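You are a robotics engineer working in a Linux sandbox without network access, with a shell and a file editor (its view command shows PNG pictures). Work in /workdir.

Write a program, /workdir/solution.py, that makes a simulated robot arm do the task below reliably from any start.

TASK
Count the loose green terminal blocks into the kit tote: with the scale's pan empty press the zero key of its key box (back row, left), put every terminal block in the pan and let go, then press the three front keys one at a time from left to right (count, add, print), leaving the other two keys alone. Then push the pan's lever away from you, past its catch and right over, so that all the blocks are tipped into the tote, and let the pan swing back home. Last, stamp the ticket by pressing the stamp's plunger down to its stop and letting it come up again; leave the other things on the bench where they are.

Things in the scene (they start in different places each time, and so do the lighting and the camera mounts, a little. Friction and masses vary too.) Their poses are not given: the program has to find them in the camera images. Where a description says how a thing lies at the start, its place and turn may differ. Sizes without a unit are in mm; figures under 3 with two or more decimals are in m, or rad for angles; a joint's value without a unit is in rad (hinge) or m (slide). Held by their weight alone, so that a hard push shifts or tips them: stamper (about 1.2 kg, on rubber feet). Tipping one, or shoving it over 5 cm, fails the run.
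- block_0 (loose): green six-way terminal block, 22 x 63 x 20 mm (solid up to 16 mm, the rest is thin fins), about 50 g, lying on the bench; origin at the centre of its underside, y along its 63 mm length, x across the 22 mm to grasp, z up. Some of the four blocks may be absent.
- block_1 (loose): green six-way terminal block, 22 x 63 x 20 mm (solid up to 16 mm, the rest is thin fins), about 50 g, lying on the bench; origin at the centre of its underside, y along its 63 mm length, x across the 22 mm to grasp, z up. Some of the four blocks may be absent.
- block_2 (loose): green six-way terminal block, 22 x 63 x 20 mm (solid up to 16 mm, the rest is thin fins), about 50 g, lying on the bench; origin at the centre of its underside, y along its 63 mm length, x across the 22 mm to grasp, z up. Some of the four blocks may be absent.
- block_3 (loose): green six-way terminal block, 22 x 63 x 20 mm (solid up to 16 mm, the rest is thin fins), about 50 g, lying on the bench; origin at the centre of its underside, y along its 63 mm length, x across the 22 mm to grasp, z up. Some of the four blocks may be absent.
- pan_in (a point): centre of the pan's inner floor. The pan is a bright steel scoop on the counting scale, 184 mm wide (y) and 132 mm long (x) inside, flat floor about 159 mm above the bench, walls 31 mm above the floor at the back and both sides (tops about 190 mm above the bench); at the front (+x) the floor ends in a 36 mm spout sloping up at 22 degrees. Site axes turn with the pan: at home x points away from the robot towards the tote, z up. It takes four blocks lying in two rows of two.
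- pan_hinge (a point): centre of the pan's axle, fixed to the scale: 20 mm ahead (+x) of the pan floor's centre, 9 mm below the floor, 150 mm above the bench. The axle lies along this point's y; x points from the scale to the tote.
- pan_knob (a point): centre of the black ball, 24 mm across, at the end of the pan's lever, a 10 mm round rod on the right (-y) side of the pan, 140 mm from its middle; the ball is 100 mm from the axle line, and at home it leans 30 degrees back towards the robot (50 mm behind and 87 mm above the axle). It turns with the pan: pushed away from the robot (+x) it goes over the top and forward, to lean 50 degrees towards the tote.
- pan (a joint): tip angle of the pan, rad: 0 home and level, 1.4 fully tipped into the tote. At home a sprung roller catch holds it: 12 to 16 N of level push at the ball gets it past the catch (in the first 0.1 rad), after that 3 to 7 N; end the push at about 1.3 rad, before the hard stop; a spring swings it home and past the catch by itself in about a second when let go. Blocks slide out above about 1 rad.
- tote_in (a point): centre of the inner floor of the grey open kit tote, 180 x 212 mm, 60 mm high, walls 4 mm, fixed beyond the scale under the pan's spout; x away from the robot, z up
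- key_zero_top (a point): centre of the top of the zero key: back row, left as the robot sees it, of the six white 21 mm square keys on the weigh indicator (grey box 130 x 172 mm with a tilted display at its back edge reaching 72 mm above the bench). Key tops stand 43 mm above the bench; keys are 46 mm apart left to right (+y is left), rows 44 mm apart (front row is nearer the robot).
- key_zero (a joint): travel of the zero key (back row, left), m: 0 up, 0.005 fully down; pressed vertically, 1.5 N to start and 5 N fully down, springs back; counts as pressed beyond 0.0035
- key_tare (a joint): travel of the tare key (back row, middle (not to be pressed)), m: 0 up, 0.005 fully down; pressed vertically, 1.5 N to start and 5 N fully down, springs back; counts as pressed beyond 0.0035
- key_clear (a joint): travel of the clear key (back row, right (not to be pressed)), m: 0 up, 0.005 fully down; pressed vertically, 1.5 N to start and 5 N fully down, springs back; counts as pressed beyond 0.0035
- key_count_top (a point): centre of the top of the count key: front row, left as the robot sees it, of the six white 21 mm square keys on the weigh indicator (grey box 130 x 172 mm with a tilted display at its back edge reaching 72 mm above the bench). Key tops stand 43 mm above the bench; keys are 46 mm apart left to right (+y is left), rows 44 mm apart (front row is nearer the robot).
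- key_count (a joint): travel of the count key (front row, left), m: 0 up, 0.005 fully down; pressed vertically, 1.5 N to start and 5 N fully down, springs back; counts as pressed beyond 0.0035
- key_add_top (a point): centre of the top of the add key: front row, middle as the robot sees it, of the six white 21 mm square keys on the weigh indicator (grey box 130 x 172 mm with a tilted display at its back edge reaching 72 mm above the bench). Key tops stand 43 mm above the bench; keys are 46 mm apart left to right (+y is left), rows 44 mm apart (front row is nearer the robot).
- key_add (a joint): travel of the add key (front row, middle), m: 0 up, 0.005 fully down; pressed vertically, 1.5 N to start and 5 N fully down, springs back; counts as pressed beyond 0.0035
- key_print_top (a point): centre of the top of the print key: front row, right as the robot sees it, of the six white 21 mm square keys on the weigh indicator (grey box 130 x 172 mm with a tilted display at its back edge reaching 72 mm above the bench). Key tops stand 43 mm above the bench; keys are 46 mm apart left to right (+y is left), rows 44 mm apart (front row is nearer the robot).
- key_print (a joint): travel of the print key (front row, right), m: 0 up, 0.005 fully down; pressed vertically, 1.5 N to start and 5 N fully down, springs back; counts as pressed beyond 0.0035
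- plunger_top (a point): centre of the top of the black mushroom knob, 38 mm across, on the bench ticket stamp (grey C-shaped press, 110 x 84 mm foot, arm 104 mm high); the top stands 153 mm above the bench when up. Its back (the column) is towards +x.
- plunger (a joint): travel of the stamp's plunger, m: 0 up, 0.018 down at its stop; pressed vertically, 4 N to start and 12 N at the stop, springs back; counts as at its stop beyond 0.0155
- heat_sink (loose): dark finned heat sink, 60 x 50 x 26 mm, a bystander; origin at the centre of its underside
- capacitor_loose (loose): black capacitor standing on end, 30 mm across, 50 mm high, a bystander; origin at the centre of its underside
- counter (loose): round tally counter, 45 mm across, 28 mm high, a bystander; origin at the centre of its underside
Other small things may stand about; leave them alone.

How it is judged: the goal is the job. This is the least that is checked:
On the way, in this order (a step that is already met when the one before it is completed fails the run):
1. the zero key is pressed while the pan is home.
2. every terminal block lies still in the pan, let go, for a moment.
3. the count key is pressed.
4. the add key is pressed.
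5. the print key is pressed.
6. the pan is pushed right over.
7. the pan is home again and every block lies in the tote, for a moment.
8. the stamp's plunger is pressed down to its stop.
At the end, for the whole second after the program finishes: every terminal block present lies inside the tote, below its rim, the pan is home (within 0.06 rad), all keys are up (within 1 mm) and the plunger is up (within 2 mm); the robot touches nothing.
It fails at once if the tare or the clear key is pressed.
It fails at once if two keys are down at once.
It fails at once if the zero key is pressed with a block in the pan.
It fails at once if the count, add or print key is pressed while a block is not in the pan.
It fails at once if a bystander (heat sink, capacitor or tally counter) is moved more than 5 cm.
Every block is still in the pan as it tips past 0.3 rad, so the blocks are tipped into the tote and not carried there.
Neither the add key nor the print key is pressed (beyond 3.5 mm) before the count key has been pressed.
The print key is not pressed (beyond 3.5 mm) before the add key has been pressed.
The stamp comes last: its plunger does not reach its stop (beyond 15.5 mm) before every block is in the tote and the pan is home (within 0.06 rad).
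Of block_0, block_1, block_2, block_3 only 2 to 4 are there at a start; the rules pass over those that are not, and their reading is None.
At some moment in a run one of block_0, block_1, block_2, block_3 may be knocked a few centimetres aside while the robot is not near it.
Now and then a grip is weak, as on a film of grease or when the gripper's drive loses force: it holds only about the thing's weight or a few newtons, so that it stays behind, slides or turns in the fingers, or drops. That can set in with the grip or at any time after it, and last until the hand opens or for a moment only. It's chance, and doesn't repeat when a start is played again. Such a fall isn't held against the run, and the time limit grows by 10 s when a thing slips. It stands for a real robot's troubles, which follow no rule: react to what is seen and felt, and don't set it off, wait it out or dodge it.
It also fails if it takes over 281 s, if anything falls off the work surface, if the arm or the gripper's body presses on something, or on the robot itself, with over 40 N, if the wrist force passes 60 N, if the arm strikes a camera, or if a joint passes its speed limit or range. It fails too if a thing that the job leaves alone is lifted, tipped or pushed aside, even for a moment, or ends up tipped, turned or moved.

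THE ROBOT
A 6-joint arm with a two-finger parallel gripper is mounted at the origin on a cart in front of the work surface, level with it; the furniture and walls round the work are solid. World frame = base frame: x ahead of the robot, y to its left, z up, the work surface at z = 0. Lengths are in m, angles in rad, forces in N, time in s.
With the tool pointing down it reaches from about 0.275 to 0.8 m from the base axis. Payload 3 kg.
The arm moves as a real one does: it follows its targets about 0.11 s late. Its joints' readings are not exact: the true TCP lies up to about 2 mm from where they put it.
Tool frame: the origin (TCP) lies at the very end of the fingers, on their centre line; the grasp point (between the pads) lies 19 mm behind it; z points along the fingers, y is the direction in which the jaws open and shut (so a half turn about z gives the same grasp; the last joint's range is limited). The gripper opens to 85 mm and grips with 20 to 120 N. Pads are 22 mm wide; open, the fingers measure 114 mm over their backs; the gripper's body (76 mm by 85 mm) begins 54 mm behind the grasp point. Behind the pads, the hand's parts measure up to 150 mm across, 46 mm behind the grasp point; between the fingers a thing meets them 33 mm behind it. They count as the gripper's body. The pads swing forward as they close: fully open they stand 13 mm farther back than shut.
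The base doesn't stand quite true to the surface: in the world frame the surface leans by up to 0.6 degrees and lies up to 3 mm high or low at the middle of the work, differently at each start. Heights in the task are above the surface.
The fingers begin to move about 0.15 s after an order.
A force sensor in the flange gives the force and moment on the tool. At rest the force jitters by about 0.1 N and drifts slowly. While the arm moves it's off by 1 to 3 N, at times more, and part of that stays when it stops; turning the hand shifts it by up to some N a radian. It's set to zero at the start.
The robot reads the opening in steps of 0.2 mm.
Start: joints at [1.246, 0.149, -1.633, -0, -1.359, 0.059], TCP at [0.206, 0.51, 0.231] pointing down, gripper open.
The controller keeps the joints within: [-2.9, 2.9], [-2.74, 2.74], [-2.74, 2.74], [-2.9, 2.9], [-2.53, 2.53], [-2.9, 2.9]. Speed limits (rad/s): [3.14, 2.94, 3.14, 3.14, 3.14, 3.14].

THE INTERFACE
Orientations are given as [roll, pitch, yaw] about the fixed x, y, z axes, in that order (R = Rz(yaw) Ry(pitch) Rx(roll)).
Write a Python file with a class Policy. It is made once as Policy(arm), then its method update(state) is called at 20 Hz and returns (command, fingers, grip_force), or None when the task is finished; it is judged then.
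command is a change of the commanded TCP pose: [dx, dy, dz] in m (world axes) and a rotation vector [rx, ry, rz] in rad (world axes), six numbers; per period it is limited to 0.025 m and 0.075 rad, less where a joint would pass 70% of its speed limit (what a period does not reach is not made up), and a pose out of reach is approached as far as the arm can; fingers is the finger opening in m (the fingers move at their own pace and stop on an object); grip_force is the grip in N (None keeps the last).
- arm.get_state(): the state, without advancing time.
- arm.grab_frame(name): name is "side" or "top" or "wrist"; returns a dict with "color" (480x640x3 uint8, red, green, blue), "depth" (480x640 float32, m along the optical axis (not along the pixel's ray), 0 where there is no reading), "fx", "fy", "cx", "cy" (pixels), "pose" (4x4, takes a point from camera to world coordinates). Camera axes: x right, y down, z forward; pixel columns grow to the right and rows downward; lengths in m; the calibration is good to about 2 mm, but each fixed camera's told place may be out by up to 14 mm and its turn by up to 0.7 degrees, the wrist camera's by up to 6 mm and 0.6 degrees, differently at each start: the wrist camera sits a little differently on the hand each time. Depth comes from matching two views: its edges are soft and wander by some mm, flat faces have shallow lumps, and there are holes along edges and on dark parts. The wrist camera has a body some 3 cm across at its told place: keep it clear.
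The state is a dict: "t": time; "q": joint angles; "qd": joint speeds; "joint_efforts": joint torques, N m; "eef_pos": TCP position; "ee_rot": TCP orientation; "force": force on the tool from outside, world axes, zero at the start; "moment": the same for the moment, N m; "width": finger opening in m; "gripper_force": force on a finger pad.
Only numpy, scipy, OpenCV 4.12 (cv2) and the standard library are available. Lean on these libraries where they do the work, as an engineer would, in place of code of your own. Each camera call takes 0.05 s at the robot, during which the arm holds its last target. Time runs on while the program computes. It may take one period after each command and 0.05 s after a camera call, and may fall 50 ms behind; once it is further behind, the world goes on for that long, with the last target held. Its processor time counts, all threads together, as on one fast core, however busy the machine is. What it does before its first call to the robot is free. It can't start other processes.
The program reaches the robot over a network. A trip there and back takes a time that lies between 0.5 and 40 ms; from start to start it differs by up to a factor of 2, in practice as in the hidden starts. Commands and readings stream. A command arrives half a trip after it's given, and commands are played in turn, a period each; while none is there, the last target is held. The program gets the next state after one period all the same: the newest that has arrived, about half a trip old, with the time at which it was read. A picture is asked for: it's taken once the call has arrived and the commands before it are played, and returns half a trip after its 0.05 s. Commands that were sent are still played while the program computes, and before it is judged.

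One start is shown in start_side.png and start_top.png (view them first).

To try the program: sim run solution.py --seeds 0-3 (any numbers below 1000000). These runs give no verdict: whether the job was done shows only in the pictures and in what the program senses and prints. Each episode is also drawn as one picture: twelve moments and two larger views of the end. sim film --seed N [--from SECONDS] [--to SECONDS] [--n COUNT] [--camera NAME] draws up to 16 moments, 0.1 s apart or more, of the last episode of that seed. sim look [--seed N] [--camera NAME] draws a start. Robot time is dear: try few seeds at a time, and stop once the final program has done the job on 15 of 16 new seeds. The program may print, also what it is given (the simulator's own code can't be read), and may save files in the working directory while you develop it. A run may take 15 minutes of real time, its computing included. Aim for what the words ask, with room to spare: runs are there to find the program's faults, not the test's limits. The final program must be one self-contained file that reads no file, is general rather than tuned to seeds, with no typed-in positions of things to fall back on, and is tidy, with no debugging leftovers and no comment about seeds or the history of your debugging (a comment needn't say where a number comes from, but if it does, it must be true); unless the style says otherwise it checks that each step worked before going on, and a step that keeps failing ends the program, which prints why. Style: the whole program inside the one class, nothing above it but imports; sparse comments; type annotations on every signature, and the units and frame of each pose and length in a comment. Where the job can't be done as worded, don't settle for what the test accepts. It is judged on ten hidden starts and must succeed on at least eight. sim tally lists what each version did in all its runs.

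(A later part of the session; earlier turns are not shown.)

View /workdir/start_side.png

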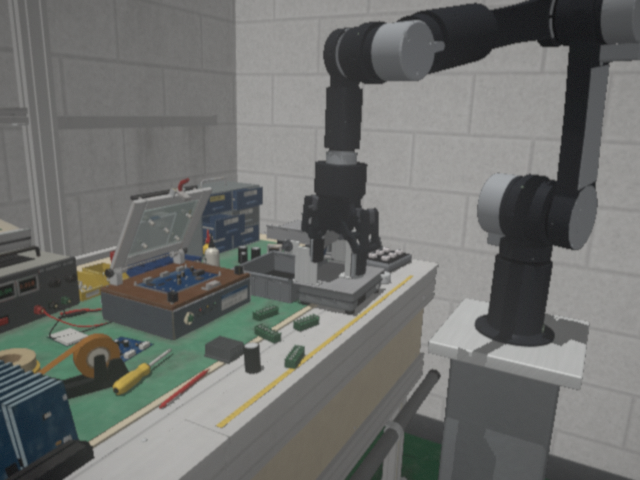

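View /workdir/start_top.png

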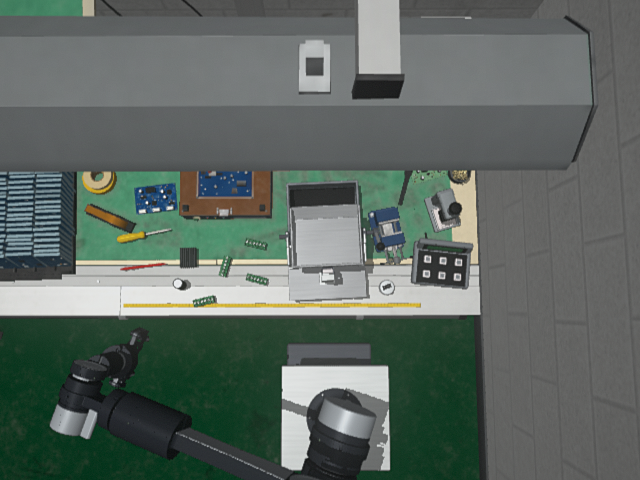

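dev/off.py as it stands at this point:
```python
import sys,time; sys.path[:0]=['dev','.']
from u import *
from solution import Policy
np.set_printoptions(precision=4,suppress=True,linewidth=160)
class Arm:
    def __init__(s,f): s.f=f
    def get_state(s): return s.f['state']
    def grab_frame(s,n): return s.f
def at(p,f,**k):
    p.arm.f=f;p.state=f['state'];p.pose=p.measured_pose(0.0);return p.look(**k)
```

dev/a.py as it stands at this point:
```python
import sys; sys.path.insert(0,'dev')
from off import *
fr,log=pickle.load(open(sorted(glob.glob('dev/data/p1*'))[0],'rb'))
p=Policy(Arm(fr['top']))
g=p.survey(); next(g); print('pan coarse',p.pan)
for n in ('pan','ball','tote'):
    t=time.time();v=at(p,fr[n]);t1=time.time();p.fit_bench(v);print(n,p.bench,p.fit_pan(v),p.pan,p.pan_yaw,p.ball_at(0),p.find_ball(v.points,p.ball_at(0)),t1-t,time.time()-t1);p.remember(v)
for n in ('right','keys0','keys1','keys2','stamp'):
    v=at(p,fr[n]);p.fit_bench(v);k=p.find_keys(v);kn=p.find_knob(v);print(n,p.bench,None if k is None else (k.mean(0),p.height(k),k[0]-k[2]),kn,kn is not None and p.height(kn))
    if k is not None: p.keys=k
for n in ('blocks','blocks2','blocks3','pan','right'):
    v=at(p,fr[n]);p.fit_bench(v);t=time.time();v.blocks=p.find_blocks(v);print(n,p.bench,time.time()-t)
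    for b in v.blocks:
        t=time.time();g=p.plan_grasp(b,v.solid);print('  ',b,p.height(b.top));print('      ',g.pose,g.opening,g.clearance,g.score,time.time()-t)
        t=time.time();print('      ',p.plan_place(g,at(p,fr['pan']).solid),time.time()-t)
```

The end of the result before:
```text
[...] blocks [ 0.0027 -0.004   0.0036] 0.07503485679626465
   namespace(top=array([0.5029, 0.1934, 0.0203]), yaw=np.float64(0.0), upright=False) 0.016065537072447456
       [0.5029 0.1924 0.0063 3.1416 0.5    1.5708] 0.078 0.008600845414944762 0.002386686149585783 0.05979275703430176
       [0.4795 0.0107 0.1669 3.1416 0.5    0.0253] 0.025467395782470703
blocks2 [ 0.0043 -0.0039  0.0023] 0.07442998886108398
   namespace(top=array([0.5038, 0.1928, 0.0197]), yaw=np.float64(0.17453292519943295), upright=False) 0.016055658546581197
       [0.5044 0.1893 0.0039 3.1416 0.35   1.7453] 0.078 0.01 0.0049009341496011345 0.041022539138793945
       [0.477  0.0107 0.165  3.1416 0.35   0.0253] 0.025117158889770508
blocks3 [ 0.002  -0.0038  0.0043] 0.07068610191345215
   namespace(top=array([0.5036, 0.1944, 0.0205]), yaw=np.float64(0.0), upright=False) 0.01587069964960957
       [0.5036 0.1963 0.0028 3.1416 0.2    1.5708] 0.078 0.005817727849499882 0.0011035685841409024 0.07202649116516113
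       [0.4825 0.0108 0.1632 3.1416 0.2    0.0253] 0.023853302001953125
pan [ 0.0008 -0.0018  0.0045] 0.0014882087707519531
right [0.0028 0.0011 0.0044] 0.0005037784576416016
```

```bash
cd /workdir; cat > dev/a.py <<'E'
import sys; sys.path.insert(0,'dev')
from off import *
fr,log=pickle.load(open(sorted(glob.glob('dev/data/p1*'))[0],'rb'))
p=Policy(Arm(fr['top']))
rows=[]
for n,cs in (('blocks',[(465,110),(374,240)]),('blocks2',[(383,168),(275,325)]),('blocks3',[(394,132),(324,237)])):
    f=fr[n];v=at(p,f);p.fit_bench(v);row=[]
    c=cv2.blur(f['color'],(3,3)).astype(float);g=(c[...,1]>1.3*c[...,0]+3)&(c[...,1]>1.15*c[...,2]+2)
    h=p.height(cloud(f))
    for (u,w) in cs:
        sl=np.s_[w-50:w+50,u-50:u+50]
        row+= [cv2.resize(x,(290,290),interpolation=cv2.INTER_NEAREST) for x in (f['color'][sl][...,::-1].copy(),np.repeat(g[sl][...,None],3,2).astype(np.uint8)*255,cm(h[sl],0,0.022,f['depth'][sl]>0))]
        m=(h[sl]>0.013)&(h[sl]<0.022); print(n,np.percentile(f['color'][sl][m],[10,30,50],axis=0).tolist(),np.percentile(h[sl][m],[30,50,70,90]))
    rows.append(np.hstack(row))
cv2.imwrite('dev/o.png',np.vstack(rows))
E
python3 dev/a.py
```

View /workdir/dev/o.png

```text
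blocks [[49.0, 80.0, 62.0], [60.0, 105.0, 78.0], [66.0, 111.0, 83.0]] [0.0152 0.0159 0.0167 0.0177]
blocks [[73.0, 93.0, 81.0], [81.0, 110.0, 92.0], [85.0, 117.0, 97.0]] [0.0162 0.017  0.0178 0.0187]
blocks2 [[55.0, 85.0, 66.0], [65.0, 112.0, 84.0], [71.0, 117.0, 88.0]] [0.0153 0.016  0.0168 0.0178]
blocks2 [[56.0, 69.0, 61.0], [61.0, 78.0, 67.0], [64.0, 82.0, 71.0]] [0.0162 0.017  0.0178 0.0188]
blocks3 [[52.0, 62.0, 59.0], [67.0, 107.0, 84.0], [75.0, 123.0, 94.0]] [0.0152 0.0159 0.0167 0.018 ]
blocks3 [[81.0, 107.0, 91.0], [89.0, 120.0, 101.0], [92.0, 127.0, 105.5]] [0.0158 0.0167 0.0174 0.0184]
```

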